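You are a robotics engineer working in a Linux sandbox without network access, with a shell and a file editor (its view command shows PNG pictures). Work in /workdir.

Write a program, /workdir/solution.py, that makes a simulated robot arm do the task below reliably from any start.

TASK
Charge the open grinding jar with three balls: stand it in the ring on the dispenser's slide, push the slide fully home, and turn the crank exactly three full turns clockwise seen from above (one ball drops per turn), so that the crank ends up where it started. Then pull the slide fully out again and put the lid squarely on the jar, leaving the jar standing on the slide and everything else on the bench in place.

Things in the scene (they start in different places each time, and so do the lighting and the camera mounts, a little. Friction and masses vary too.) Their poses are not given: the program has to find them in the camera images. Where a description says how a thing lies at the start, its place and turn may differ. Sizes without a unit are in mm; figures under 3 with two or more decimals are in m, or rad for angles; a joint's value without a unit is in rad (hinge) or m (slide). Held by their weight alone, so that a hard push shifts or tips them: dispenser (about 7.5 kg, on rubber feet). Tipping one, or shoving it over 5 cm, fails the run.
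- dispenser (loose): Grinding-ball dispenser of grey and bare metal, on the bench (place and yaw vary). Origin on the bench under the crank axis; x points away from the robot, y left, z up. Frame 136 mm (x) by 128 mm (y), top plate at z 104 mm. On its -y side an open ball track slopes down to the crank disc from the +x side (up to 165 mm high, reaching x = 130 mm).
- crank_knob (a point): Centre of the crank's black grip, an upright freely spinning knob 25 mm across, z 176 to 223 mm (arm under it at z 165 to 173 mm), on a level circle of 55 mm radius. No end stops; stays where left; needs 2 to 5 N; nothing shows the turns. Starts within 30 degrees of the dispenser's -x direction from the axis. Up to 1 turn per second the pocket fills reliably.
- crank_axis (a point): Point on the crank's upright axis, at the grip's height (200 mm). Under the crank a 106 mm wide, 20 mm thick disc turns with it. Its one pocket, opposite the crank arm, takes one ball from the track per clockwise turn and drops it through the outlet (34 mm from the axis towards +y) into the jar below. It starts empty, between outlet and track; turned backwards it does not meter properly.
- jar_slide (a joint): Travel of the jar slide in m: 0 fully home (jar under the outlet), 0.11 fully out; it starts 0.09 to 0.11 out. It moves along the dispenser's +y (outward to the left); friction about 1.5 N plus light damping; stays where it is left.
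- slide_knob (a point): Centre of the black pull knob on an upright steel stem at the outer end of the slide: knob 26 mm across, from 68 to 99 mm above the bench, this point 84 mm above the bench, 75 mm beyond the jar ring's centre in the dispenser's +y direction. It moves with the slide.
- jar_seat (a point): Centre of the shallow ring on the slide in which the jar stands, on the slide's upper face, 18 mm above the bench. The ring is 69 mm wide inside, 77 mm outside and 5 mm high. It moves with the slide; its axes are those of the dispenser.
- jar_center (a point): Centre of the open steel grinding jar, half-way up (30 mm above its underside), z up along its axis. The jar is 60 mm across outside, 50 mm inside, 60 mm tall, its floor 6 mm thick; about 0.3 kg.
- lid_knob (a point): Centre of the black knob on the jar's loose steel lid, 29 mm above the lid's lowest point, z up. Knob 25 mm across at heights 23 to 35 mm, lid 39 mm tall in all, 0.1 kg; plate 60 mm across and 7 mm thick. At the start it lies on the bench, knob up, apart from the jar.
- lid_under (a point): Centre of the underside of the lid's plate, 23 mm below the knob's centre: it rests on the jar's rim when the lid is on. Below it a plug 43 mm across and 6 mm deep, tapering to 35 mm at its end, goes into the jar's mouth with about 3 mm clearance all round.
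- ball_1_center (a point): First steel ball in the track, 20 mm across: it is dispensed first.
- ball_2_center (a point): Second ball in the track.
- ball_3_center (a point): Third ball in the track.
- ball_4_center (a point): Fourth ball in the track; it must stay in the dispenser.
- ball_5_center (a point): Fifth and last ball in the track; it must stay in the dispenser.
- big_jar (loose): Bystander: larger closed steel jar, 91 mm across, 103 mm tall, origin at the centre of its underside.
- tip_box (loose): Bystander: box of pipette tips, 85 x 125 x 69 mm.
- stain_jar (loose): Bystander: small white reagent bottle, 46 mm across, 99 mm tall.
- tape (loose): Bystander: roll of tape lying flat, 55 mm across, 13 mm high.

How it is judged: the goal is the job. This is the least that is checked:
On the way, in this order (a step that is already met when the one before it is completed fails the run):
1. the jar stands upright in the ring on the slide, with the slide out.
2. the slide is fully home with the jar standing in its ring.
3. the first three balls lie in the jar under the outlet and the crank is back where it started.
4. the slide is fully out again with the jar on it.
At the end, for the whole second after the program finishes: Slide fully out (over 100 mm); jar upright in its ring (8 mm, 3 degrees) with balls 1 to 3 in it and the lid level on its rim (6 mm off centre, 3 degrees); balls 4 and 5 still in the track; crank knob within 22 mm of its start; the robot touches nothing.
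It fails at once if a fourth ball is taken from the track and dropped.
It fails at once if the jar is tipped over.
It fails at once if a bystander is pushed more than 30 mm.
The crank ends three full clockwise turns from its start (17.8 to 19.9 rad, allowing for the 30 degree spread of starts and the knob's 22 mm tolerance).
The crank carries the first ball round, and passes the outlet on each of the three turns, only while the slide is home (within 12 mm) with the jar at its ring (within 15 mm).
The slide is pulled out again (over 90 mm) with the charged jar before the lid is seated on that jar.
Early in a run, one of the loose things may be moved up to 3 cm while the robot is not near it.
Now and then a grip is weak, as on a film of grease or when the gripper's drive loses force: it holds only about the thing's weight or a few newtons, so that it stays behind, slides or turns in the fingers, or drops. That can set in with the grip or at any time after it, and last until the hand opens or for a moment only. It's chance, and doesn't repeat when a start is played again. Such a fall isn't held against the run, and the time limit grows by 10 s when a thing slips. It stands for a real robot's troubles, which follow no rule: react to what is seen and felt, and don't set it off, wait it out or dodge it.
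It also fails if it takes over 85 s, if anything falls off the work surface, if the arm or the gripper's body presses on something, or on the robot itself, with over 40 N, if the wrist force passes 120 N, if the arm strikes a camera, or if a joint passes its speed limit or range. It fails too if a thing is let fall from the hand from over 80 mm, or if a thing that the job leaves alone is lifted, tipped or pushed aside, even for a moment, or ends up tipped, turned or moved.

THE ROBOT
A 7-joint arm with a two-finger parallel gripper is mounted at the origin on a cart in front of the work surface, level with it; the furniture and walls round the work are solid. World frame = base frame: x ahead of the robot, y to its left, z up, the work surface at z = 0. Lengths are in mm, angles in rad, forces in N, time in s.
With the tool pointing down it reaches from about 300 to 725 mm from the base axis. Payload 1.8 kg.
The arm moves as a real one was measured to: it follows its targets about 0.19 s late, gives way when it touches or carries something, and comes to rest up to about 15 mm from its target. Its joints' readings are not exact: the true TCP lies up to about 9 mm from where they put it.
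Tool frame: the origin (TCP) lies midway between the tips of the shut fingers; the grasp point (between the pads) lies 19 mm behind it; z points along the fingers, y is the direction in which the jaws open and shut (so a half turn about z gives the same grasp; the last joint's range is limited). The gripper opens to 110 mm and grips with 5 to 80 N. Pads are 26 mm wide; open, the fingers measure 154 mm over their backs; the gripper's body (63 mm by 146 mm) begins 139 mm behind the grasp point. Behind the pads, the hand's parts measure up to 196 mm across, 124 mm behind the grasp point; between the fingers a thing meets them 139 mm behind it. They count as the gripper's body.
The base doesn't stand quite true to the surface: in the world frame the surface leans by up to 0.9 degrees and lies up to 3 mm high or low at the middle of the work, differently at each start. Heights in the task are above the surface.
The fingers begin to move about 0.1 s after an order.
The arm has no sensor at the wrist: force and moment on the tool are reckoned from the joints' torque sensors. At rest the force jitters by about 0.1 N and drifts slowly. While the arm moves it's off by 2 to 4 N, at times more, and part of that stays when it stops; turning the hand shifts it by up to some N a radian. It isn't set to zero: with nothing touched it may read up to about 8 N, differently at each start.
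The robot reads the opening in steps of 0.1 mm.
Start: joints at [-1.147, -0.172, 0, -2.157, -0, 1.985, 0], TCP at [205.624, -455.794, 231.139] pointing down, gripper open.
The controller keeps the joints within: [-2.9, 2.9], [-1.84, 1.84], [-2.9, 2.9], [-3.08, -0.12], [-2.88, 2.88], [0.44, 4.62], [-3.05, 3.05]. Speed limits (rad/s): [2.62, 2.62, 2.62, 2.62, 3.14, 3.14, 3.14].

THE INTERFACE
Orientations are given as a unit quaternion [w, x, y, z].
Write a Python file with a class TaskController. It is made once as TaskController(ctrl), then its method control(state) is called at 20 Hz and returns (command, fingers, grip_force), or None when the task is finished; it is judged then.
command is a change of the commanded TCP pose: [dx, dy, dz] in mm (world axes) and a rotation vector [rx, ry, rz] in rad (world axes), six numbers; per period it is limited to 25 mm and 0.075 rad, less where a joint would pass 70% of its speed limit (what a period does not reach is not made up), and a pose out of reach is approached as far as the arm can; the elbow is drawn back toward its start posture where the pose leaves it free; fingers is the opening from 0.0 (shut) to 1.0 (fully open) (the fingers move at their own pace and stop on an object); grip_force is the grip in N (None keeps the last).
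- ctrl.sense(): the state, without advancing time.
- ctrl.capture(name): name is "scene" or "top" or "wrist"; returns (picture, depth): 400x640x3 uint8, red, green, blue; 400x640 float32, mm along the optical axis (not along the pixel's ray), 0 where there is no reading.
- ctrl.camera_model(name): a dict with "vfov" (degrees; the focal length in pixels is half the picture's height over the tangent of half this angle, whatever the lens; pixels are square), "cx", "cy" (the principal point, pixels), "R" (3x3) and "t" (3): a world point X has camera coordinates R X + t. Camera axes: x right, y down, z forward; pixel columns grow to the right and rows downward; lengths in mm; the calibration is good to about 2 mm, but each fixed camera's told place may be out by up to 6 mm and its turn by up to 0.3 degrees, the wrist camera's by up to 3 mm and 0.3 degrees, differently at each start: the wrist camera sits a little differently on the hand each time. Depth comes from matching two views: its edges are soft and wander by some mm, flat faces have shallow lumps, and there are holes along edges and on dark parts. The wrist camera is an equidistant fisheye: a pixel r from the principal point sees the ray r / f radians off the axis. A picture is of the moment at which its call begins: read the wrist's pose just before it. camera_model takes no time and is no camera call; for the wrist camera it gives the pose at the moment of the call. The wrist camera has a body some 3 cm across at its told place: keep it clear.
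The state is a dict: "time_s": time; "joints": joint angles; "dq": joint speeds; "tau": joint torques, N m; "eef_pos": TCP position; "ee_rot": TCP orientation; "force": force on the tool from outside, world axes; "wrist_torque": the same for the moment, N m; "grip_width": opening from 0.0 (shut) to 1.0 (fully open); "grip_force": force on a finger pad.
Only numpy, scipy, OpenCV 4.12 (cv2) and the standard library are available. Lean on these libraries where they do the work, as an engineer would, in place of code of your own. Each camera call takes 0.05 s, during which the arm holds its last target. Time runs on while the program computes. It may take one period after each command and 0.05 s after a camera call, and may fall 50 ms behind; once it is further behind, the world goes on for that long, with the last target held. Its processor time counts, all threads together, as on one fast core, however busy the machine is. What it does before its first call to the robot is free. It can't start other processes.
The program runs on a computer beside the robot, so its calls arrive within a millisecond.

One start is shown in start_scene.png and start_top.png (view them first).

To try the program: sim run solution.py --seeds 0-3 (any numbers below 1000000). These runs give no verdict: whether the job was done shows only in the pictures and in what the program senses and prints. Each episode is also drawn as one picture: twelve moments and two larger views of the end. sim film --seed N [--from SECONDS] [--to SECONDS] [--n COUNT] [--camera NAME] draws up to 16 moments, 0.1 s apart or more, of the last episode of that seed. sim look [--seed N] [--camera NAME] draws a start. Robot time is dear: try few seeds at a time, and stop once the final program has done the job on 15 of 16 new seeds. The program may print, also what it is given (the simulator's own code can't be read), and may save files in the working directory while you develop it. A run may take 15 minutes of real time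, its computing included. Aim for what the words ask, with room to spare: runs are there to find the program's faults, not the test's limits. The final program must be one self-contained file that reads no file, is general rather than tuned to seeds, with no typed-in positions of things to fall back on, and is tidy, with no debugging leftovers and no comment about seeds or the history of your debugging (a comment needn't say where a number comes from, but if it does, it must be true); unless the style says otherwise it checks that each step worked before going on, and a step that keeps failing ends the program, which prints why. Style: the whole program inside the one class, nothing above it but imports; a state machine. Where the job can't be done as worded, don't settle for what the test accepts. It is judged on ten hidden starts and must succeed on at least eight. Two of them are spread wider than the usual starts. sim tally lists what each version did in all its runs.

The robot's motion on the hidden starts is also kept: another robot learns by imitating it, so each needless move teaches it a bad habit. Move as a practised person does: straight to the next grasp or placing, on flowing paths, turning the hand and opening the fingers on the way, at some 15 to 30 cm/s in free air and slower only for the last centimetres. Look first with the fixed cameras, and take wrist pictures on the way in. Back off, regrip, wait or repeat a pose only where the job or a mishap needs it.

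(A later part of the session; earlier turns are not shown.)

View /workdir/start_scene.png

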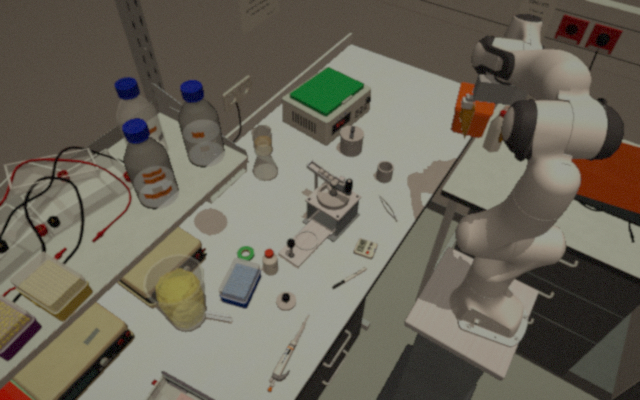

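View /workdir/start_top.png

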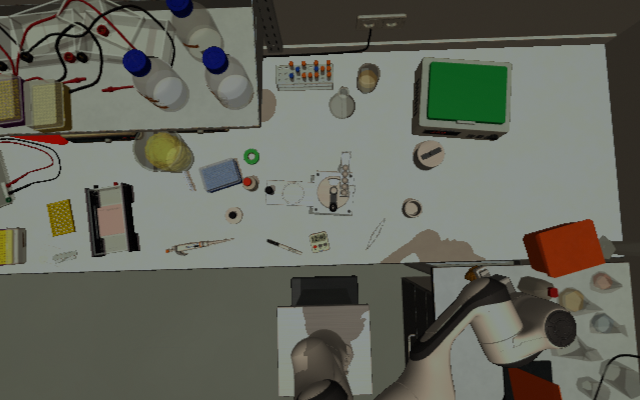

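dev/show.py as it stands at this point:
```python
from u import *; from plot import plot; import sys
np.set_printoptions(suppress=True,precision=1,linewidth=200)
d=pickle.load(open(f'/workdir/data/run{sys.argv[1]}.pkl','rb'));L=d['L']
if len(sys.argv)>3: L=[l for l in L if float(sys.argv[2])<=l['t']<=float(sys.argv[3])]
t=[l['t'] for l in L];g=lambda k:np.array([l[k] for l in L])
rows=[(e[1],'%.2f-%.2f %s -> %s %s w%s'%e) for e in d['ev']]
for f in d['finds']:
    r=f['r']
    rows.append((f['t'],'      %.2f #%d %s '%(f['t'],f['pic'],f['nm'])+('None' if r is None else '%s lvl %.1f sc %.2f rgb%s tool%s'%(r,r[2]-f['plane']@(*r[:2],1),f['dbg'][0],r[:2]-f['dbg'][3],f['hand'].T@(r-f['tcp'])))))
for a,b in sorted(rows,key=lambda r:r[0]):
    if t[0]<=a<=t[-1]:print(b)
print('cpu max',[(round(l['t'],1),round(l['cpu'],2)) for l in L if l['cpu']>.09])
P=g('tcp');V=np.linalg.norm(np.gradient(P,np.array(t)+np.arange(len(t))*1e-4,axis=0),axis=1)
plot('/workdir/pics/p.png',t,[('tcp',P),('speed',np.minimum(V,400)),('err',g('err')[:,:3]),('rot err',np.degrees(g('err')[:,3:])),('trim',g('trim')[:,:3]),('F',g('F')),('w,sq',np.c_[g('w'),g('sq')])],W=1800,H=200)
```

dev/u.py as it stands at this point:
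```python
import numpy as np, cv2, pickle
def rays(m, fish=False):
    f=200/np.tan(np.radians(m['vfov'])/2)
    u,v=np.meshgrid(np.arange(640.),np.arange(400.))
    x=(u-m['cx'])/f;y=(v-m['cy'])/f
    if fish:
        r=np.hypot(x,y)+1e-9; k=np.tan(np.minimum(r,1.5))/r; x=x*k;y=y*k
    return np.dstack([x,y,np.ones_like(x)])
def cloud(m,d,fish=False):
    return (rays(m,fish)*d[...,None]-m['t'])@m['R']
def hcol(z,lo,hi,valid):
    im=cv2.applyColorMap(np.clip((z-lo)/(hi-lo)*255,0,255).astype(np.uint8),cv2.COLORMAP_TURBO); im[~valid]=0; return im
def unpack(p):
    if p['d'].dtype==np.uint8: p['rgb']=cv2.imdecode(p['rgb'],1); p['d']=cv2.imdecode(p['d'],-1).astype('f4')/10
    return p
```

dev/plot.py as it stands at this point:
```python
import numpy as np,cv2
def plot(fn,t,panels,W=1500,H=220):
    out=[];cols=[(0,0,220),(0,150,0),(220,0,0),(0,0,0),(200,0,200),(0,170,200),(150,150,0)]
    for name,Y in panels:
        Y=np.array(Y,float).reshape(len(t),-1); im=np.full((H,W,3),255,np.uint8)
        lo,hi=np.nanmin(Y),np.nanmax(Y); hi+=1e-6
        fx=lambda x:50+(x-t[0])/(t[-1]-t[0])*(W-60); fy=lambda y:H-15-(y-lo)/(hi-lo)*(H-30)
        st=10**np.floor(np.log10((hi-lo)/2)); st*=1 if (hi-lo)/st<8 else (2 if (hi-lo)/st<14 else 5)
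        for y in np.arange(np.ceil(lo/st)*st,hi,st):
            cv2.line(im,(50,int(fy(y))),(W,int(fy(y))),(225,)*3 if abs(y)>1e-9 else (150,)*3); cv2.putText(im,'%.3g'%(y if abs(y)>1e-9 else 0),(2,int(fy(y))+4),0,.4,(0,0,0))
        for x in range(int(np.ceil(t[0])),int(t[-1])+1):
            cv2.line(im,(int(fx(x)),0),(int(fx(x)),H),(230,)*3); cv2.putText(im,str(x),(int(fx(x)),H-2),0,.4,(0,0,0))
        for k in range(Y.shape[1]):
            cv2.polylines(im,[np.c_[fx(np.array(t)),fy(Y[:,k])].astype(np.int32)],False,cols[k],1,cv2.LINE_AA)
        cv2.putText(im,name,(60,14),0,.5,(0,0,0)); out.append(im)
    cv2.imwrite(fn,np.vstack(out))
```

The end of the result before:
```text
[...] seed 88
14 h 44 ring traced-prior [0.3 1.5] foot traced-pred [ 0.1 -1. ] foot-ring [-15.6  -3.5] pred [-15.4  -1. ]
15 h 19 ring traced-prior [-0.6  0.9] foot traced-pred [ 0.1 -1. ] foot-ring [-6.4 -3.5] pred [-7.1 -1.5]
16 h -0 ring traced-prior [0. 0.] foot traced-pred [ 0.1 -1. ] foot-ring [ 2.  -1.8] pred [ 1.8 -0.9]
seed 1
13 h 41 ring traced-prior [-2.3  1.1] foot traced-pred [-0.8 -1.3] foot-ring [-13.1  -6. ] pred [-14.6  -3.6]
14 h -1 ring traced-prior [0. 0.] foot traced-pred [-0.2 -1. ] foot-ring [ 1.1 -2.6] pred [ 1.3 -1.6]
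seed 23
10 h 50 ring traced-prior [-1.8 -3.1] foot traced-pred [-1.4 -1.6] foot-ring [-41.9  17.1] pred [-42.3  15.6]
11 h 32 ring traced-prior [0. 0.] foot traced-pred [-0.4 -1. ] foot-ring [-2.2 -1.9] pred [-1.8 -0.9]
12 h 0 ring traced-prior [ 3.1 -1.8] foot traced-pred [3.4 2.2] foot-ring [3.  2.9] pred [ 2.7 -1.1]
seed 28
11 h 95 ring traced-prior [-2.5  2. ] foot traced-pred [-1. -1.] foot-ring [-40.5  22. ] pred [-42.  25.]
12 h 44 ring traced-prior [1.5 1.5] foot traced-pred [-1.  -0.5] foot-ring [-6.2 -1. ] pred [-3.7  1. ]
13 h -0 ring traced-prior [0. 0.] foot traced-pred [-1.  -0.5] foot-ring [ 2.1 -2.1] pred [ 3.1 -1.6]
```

```bash
cd /workdir; python3 dev/show.py 88 | cut -c1-150
```

View /workdir/pics/p.png

View /workdir/pics/film_47_88.png

```text
0.00-0.05 survey -> pick [ 205.9 -456.3  232. ] w109.9
      1.24 #1 JAR [ 485.5 -501.3   54.8] lvl 57.5 sc 0.58 rgb[3. 0.] tool[160.4 -97.3 134.7]
      1.59 #2 JAR [ 486.7 -500.9   56.1] lvl 57.7 sc 0.77 rgb[1.5 0.5] tool[124.  -40.  101.5]
      1.94 #3 JAR [ 487.7 -500.    57.7] lvl 58.2 sc 0.69 rgb[0. 1.] tool[69.9 -8.5 63.4]
      2.29 #4 JAR [ 488.6 -499.1   59.2] lvl 58.9 sc 0.75 rgb[-0.5  1. ] tool[15.4 -0.2 34.2]
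0.05-2.34 pick/transit -> None [ 482.2 -497.1   84. ] w86.0
      2.64 #5 JAR [ 489.3 -498.6   59.7] lvl 59.0 sc 0.76 rgb[-1.5  0.5] tool[0.9 2.8 4.7]
2.34-3.09 pick/descend -> arrived [ 489.9 -498.4   22.4] w86.0
3.09-3.42 pick/grip -> True [ 489.4 -500.3   19.9] w57.0
0.05-3.42 pick -> seat [ 489.4 -500.3   19.9] w57.0
      3.92 #7 JAR [ 486.9 -498.5   70.8] lvl 69.8 sc 0.63 rgb[-2.  0.] tool[  1.1   0.2 -40.5]
      4.28 #8 JAR [ 487.4 -460.5  105.4] lvl 104.7 sc 0.64 rgb[-2.  0.] tool[  1.1   0.1 -40.6]
      4.97 #9 JAR [ 443.8 -299.9  109.9] lvl 108.9 sc 0.64 rgb[-1.  -0.5] tool[  1.5  -0.3 -40.8]
      5.62 #10 JAR [ 407.  -158.5  117.3] lvl 115.8 sc 0.63 rgb[-2.  -1.5] tool[  1.    0.1 -40.7]
      6.33 #11 JAR [412.2  -1.9 125. ] lvl 122.2 sc 0.63 rgb[-1. -2.] tool[  1.    0.1 -40.7]
      6.83 #12 JAR [484.7  89.6 125.6] lvl 121.3 sc 0.62 rgb[ 0. -2.] tool[  1.    0.  -40.7]
      6.83 #12 SLIDE_KNOB [650.4 186.5 102.5] lvl 96.0 sc 0.86 rgb[0. 0.] tool[ 77.7 176.  -17.2]
      7.17 #13 JAR [559.7 109.7 126.8] lvl 121.6 sc 0.63 rgb[ 0. -2.] tool[  1.    0.  -40.6]
      7.17 #13 SLIDE_KNOB [654.9 186.5 102.5] lvl 96.0 sc 0.91 rgb[4.4 1. ] tool[ 43.9 114.3 -15.3]
      7.53 #14 JAR [629.  112.  128.6] lvl 122.6 sc 0.66 rgb[ 0. -2.] tool[  1.    0.  -40.7]
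      7.53 #14 SLIDE_KNOB [653.7 185.8 101.8] lvl 96.0 sc 0.83 rgb[0.8 0.3] tool[ 60.4  50.2 -13.7]
3.42-7.58 seat/transit -> None [642.  109.7  82.2] w57.0
      7.88 #15 JAR [638.6 110.9 103.7] lvl 97.5 sc 0.65 rgb[ 0. -2.] tool[  1.    0.  -40.7]
      7.88 #15 SLIDE_KNOB [654.  186.  101.8] lvl 96.0 sc 0.89 rgb[1.4 0.2] tool[ 63.8  44.1 -39.4]
7.58-8.57 seat/descend -> touched [647.9 109.9  43.4] w57.0
      8.62 #16 JAR [646.5 111.3  84.1] lvl 77.9 sc 0.64 rgb[ 0. -2.] tool[  1.    0.  -40.8]
      8.62 #16 SLIDE_KNOB [653.7 186.8 101.7] lvl 96.0 sc 0.85 rgb[ 0.7 -1.3] tool[ 67.3  36.4 -59.1]
8.62-8.82 seat/release -> None [649.3 110.   44.2] w78.7
3.42-8.82 seat -> push_slide [649.3 110.   44.2] w78.7
      8.97 #17 SLIDE_KNOB [653.7 186.7 101.7] lvl 96.0 sc 0.88 rgb[ 0.9 -0.1] tool[ 68.4  34.2 -57.2]
      9.32 #18 SLIDE_KNOB [654.  185.9 101.7] lvl 96.0 sc 0.81 rgb[ 1.3 -0.8] tool[ 68.1  33.2 -36.2]
      9.68 #19 SLIDE_KNOB [654.  185.3 101.8] lvl 96.0 sc 0.82 rgb[ 1.1 -1.6] tool[64.  29.3  6.8]
      10.03 #20 SLIDE_KNOB [654.4 187.1 103.3] lvl 96.0 sc 0.81 rgb[ 2.4 -1.2] tool[38.1 13.5 29.2]
8.82-10.22 push_slide/transit -> None [652.7 179.8 136.3] w86.0
      10.38 #21 SLIDE_KNOB [654.3 187.9 103.6] lvl 96.0 sc 0.81 rgb[ 0.9 -2.2] tool[  3.5 -11.9  29.5]
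      10.72 #22 SLIDE_KNOB [654.  188.7 103.8] lvl 96.0 sc 0.85 rgb[ 1.7 -2.2] tool[ 0.4 -1.7 -4.4]
10.22-10.93 push_slide/descend -> arrived [658.5 188.5  83.5] w54.0
      10.97 #23 JAR [646.9 113.   84.7] lvl 76.9 sc 0.64 rgb[ 0.5 -3.5] tool[-75.  -14.3  -4.3]
10.97-11.28 move_slide/grip -> True [656.9 189.5  80.8] w23.6
12.97-13.18 move_slide/release -> None [645.5  98.9  79.9] w46.0
10.97-13.22 move_slide -> True [645.5  99.1  80. ] w51.2
8.82-13.22 push_slide -> turn_crank [645.5  99.1  80. ] w51.2
      13.22 #24 SLIDE_KNOB [642.5  97.9 102.6] lvl 96.0 sc 0.83 rgb[ 1.3 -3.5] tool[ -0.9   3.5 -22.6]
      13.22 #24 JAR None
      14.18 #25 DISC None
      14.18 #25 CRANK_KNOB [576.5   5.9 226. ] lvl 220.0 sc 0.64 rgb[0. 0.] tool[-74.4 -34.2 -33.5]
      14.53 #26 DISC [627.  -14.2 131.6] lvl 125.4 sc 0.33 rgb[-3.5  3.5] tool[-57.2  25.3 124.4]
      14.53 #26 SLIDE_KNOB [643.5  87.9 101. ] lvl 96.0 sc 0.76 rgb[0. 0.] tool[ 43.   50.8 155. ]
      14.53 #26 CRANK_KNOB [575.5   1.9 225.1] lvl 220.0 sc 0.64 rgb[0. 0.] tool[-37.7 -15.7  26.5]
13.22-14.72 turn_crank/transit -> None [577.4  13.9 257.4] w54.0
      14.88 #27 DISC [628.5 -17.6 130.6] lvl 125.3 sc 0.50 rgb[-0.5  1.5] tool[-25.4  47.2 120.4]
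      14.88 #27 SLIDE_KNOB [644.5  88.9  99.8] lvl 96.0 sc 0.72 rgb[0. 0.] tool[ 78.5  77.2 149.8]
      14.88 #27 CRANK_KNOB [575.5  -0.1 224.2] lvl 220.0 sc 0.80 rgb[0. 0.] tool[-2.6 -0.6 25.2]
      15.22 #28 DISC [628.4 -17.  130.5] lvl 125.3 sc 0.47 rgb[-1.   1.5] tool[-22.5  48.4  96. ]
      15.22 #28 SLIDE_KNOB [643.5  90.9  99.7] lvl 96.0 sc 0.80 rgb[0. 0.] tool[ 82.7  78.5 125.1]
      15.22 #28 CRANK_KNOB [574.5   0.9 224. ] lvl 220.0 sc 0.83 rgb[0. 0.] tool[ 1.1 -1.6  1.5]
14.72-15.57 turn_crank/descend -> arrived [574.4   0.9 193. ] w54.0
15.57-15.88 turn_crank/grip -> True [575.3   1.4 190.7] w21.7
15.88-22.07 wind -> True [576.2   4.1 190.7] w21.7
22.07-22.27 turn_crank/release -> None [577.2   5.8 189.9] w44.9
13.22-22.32 turn_crank -> pull_slide [577.    5.  189.1] w50.8
      22.32 #30 CRANK_KNOB [576.9   7.1 224.2] lvl 220.0 sc 0.84 rgb[0. 0.] tool[  0.5   0.2 -34.3]
      22.68 #31 SLIDE_KNOB [642.5  91.9 100. ] lvl 96.0 sc 0.82 rgb[0. 0.] tool[79.  74.3 91.1]
      23.02 #32 SLIDE_KNOB [644.5  87.9  99.8] lvl 96.0 sc 0.70 rgb[0. 0.] tool[ 76.6  68.  139.9]
      23.38 #33 SLIDE_KNOB [641.5  89.9 101.2] lvl 96.0 sc 0.71 rgb[0. 0.] tool[ 40.   33.1 147.5]
      23.73 #34 SLIDE_KNOB [643.6  94.1 102.3] lvl 96.0 sc 0.84 rgb[ 1.1 -0.8] tool[18.1  4.2 83. ]
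22.32-23.93 pull_slide/transit -> None [639.   93.6 141. ] w54.0
      24.07 #35 SLIDE_KNOB [643.1  96.5 102.6] lvl 96.0 sc 0.83 rgb[ 1.5 -1.6] tool[ 3.8 -8.7 26.6]
      24.43 #36 SLIDE_KNOB [642.8  97.3 102.6] lvl 96.0 sc 0.88 rgb[ 2.7 -2.2] tool[ 0.9 -3.3 -3.9]
23.93-24.62 pull_slide/descend -> arrived [645.9  97.   81.6] w54.0
24.62-24.93 move_slide/grip -> True [645.7  96.9  79.9] w23.6
26.73-26.93 move_slide/release -> None [659.5 206.1  80.9] w46.0
24.62-26.98 move_slide -> True [660.1 206.2  81. ] w51.1
22.32-26.98 pull_slide -> pick [660.1 206.2  81. ] w51.1
      26.98 #38 SLIDE_KNOB [656.1 207.6 104. ] lvl 96.0 sc 0.85 rgb[ 2.8 -2.9] tool[  1.    3.  -23.2]
      26.98 #38 JAR [649.  132.4  84.9] lvl 76.9 sc 0.55 rgb[ 0.5 -3. ] tool[-73.3 -12.7  -5.3]
      27.33 #39 LID [545.  325.   18.5] lvl 12.9 sc 0.82 rgb[0.5 0. ] tool[ 126.1 -122.    27.3]
      27.68 #40 LID [545.9 324.1  18. ] lvl 12.8 sc 0.84 rgb[1. 0.] tool[ 124.  -125.4   72. ]
      28.03 #41 LID [546.4 323.6  18.7] lvl 12.9 sc 0.82 rgb[0.5 0.5] tool[ 97.8 -74.4 101.3]
      28.38 #42 LID [546.5 323.2  19.7] lvl 12.9 sc 0.88 rgb[ 0.  -0.5] tool[ 36.4 -23.4  94.8]
26.98-28.63 pick/transit -> None [547.6 317.8  75. ] w52.0
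      28.73 #43 LID [545.9 325.   20.6] lvl 13.0 sc 0.85 rgb[ 0.5 -0.5] tool[ 5.6 -0.1 48.8]
28.63-29.23 pick/descend -> arrived [545.6 325.2  26. ] w52.0
29.23-29.53 pick/grip -> True [546.7 325.2  24. ] w21.0
26.98-29.53 pick -> seat [546.7 325.2  24. ] w21.0
      30.03 #44 LID [544.3 324.2  36.8] lvl 29.0 sc 0.43 rgb[0.5 0. ] tool[ 1.7 -0.1  3.2]
      30.43 #45 LID [547.9 263.6  85.4] lvl 78.5 sc 0.41 rgb[ 1. -1.] tool[ 1.8 -0.1  3. ]
      30.43 #45 SLIDE_KNOB None
      30.78 #46 LID [572.6 183.8 114.6] lvl 108.5 sc 0.41 rgb[ 0. -1.] tool[ 1.8 -0.1  3. ]
      30.78 #46 SLIDE_KNOB [657.4 204.1 103.9] lvl 96.0 sc 0.82 rgb[ 2.8 -2. ] tool[-12.3  85.7  15.6]
      31.13 #47 LID [622.9 129.1 136.3] lvl 130.5 sc 0.37 rgb[ 0.5 -1.5] tool[1.1 0.1 3. ]
      31.13 #47 SLIDE_KNOB [655.3 202.9 101.8] lvl 96.0 sc 0.79 rgb[ 0.9 -0.2] tool[48.7 65.  37.9]
29.53-31.18 seat/transit -> None [627.  120.8 138.5] w21.0
      31.48 #48 LID [629.  115.6 123.5] lvl 117.8 sc 0.38 rgb[ 1.  -0.5] tool[1.6 0.4 2.9]
      31.48 #48 SLIDE_KNOB [655.7 202.9 101.4] lvl 96.0 sc 0.79 rgb[ 0.4 -1. ] tool[60.6 70.4 23.9]
31.18-33.53 seat/descend -> touched [653.3 127.3  94.2] w21.0
      33.58 #49 LID [652.4 129.2  91.2] lvl 85.2 sc 0.43 rgb[ 0.5 -0.5] tool[2.2 0.2 3. ]
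      33.58 #49 SLIDE_KNOB [655.6 203.2 101.3] lvl 96.0 sc 0.86 rgb[ 1.  -0.7] tool[62.7 42.9 -7.6]
33.58-33.78 seat/release -> None [653.3 126.4  93.6] w43.7
29.53-33.78 seat -> withdraw [653.3 126.4  93.6] w43.7
33.78-34.63 withdraw -> done [636.  125.7 115.8] w52.0
      34.63 #50 SLIDE_KNOB [657.6 202.  102.7] lvl 96.0 sc 0.84 rgb[ 1.  -0.2] tool[51.9 60.6 10.3]
      34.63 #50 LID [652.9 128.   92.8] lvl 85.4 sc 0.68 rgb[ 0.5 -1. ] tool[-7.3 16.5 22.2]
cpu max [(0.1, 0.24)]
```

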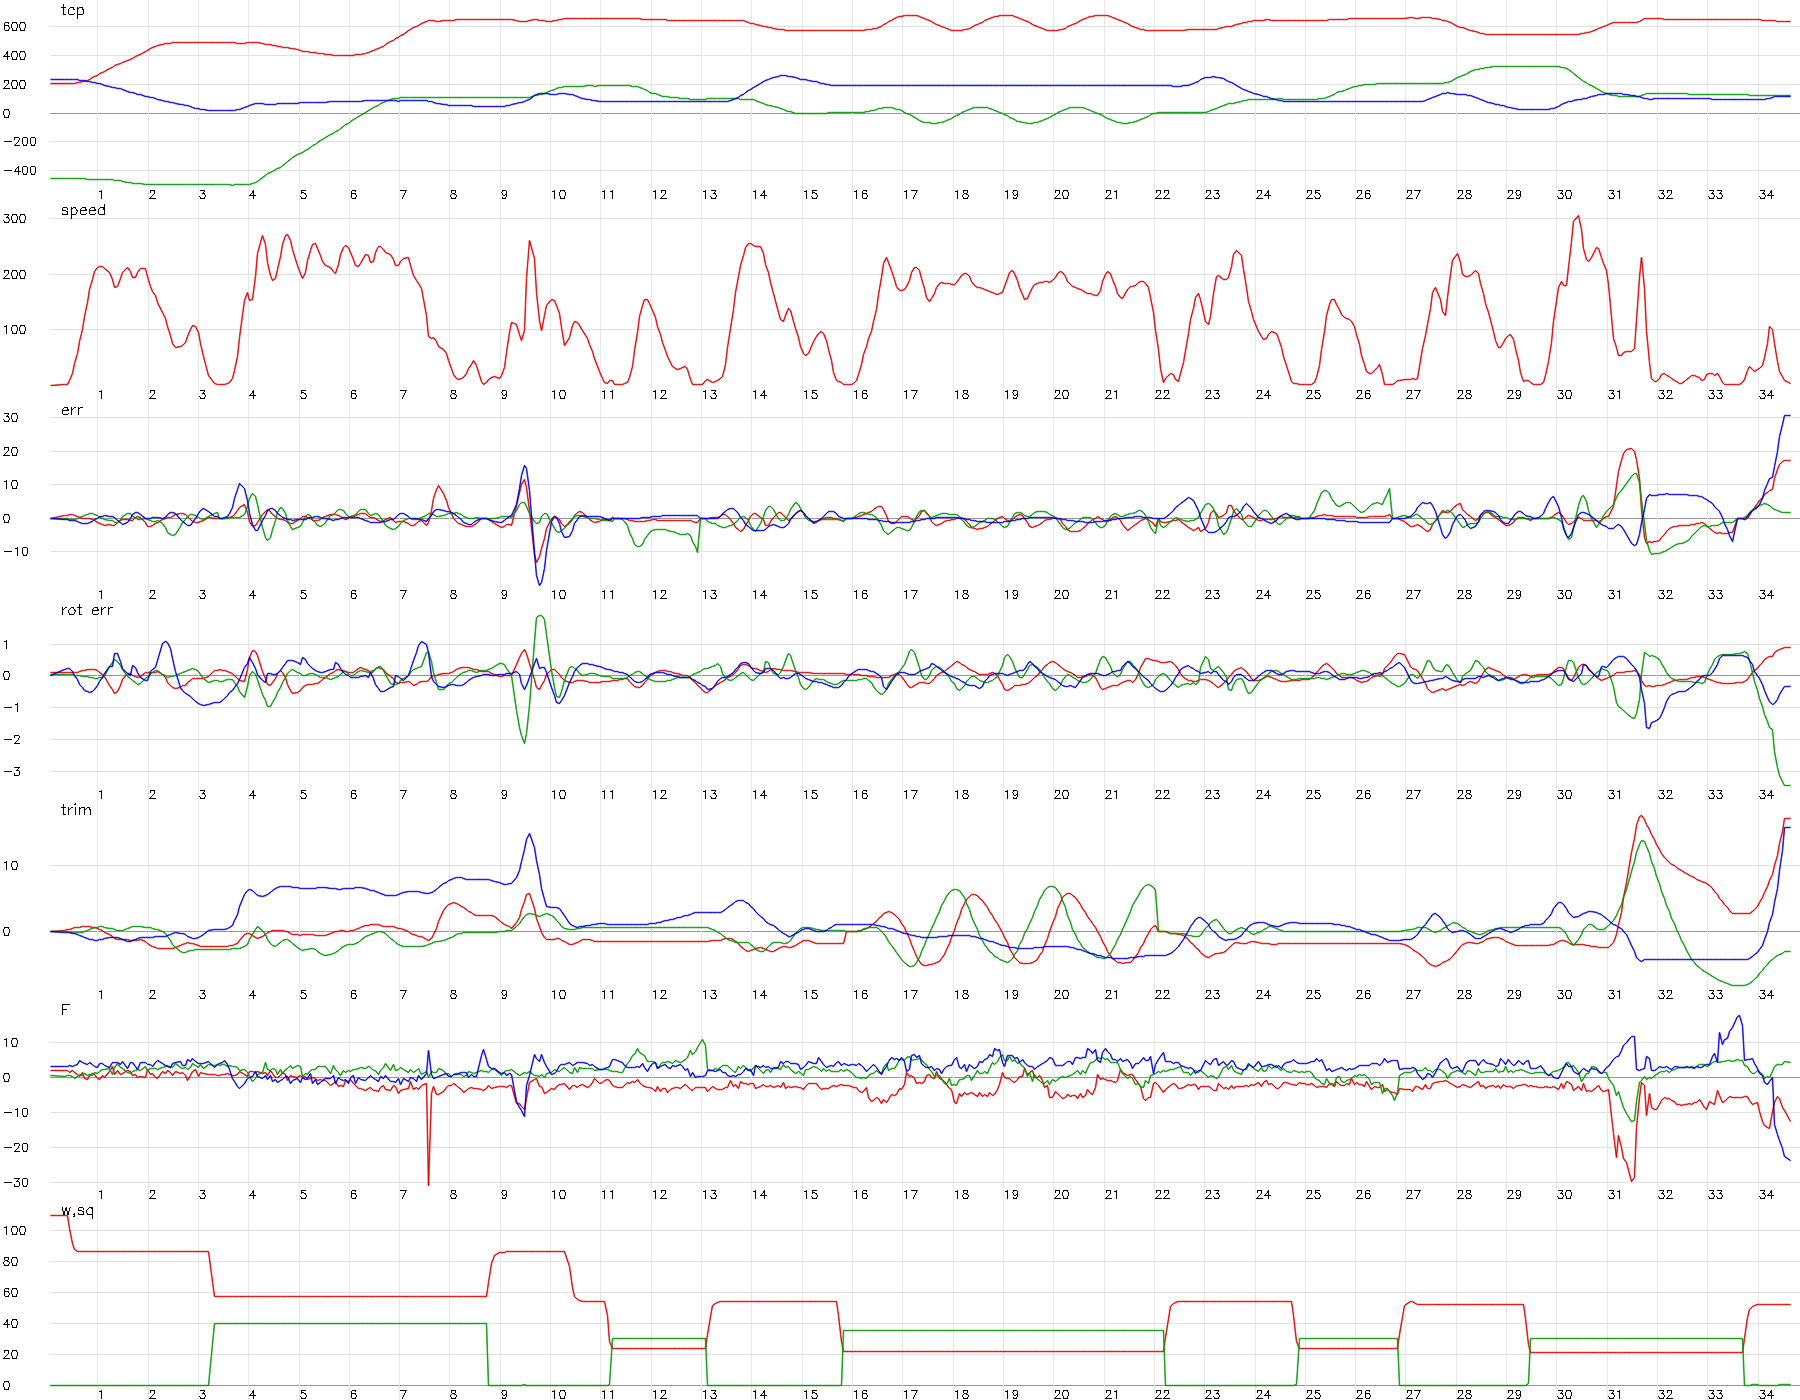

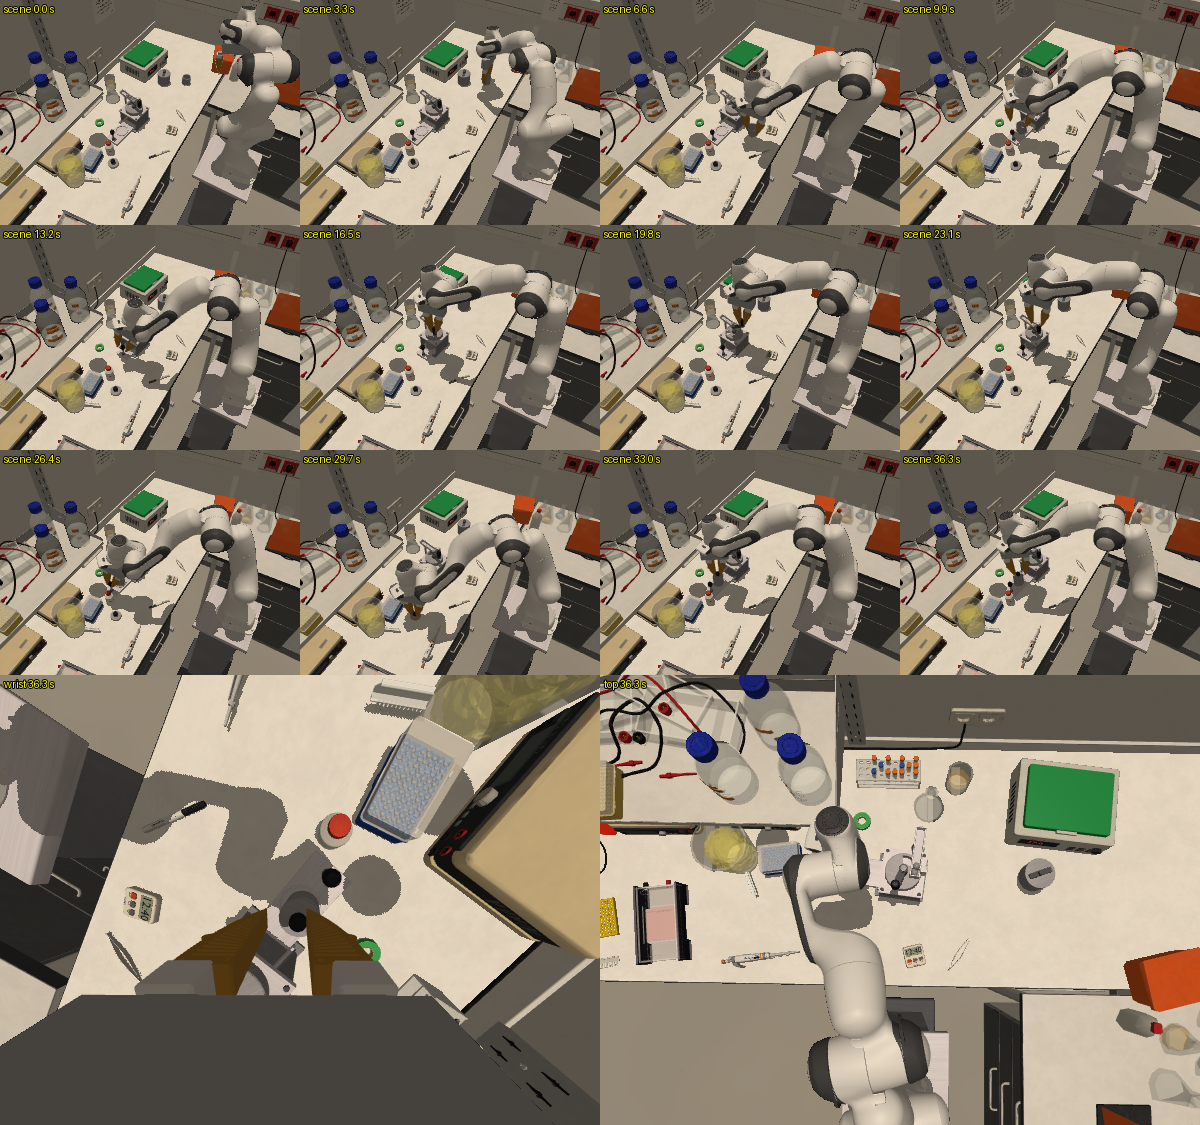

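```bash
cd /workdir; cat > dev/a14.py <<'E'
from u import *; from plot import plot; import sys
pan=[];ims=[]
for sd in sys.argv[1:]:
    d=pickle.load(open(f'/workdir/data/run{sd}.pkl','rb'));row=[]
    for e in [e for e in d['ev'] if e[2]=='seat/descend']:
        L=[l for l in d['L'] if e[0]-.7<=l['t']<=e[1]];t=[l['t'] for l in L];g=lambda k:np.array([l[k][:3] for l in L]);end=g('goal')[-3]
        c=lambda a:np.clip(a,-25,25)
        plot('/tmp/a.png',t,[('%s %s goal/tcp/model/cmd/trim'%(sd,'xy'[k]),c(np.c_[g('goal')[:,k]-end[k],g('tcp')[:,k]-end[k],g('model')[:,k]-end[k],g('cmd')[:,k]-end[k],g('trim')[:,k]])) for k in (0,1)]+[('z',np.clip(np.c_[g('goal')[:,2],g('tcp')[:,2],g('model')[:,2]]-L[-1]['tcp'][2],-20,60))],W=310,H=330)
        ims.append(cv2.imread('/tmp/a.png'))
cv2.imwrite('/workdir/pics/p.png',np.hstack(ims))
E
python3 dev/a14.py 1 23 28
```

View /workdir/pics/p.png

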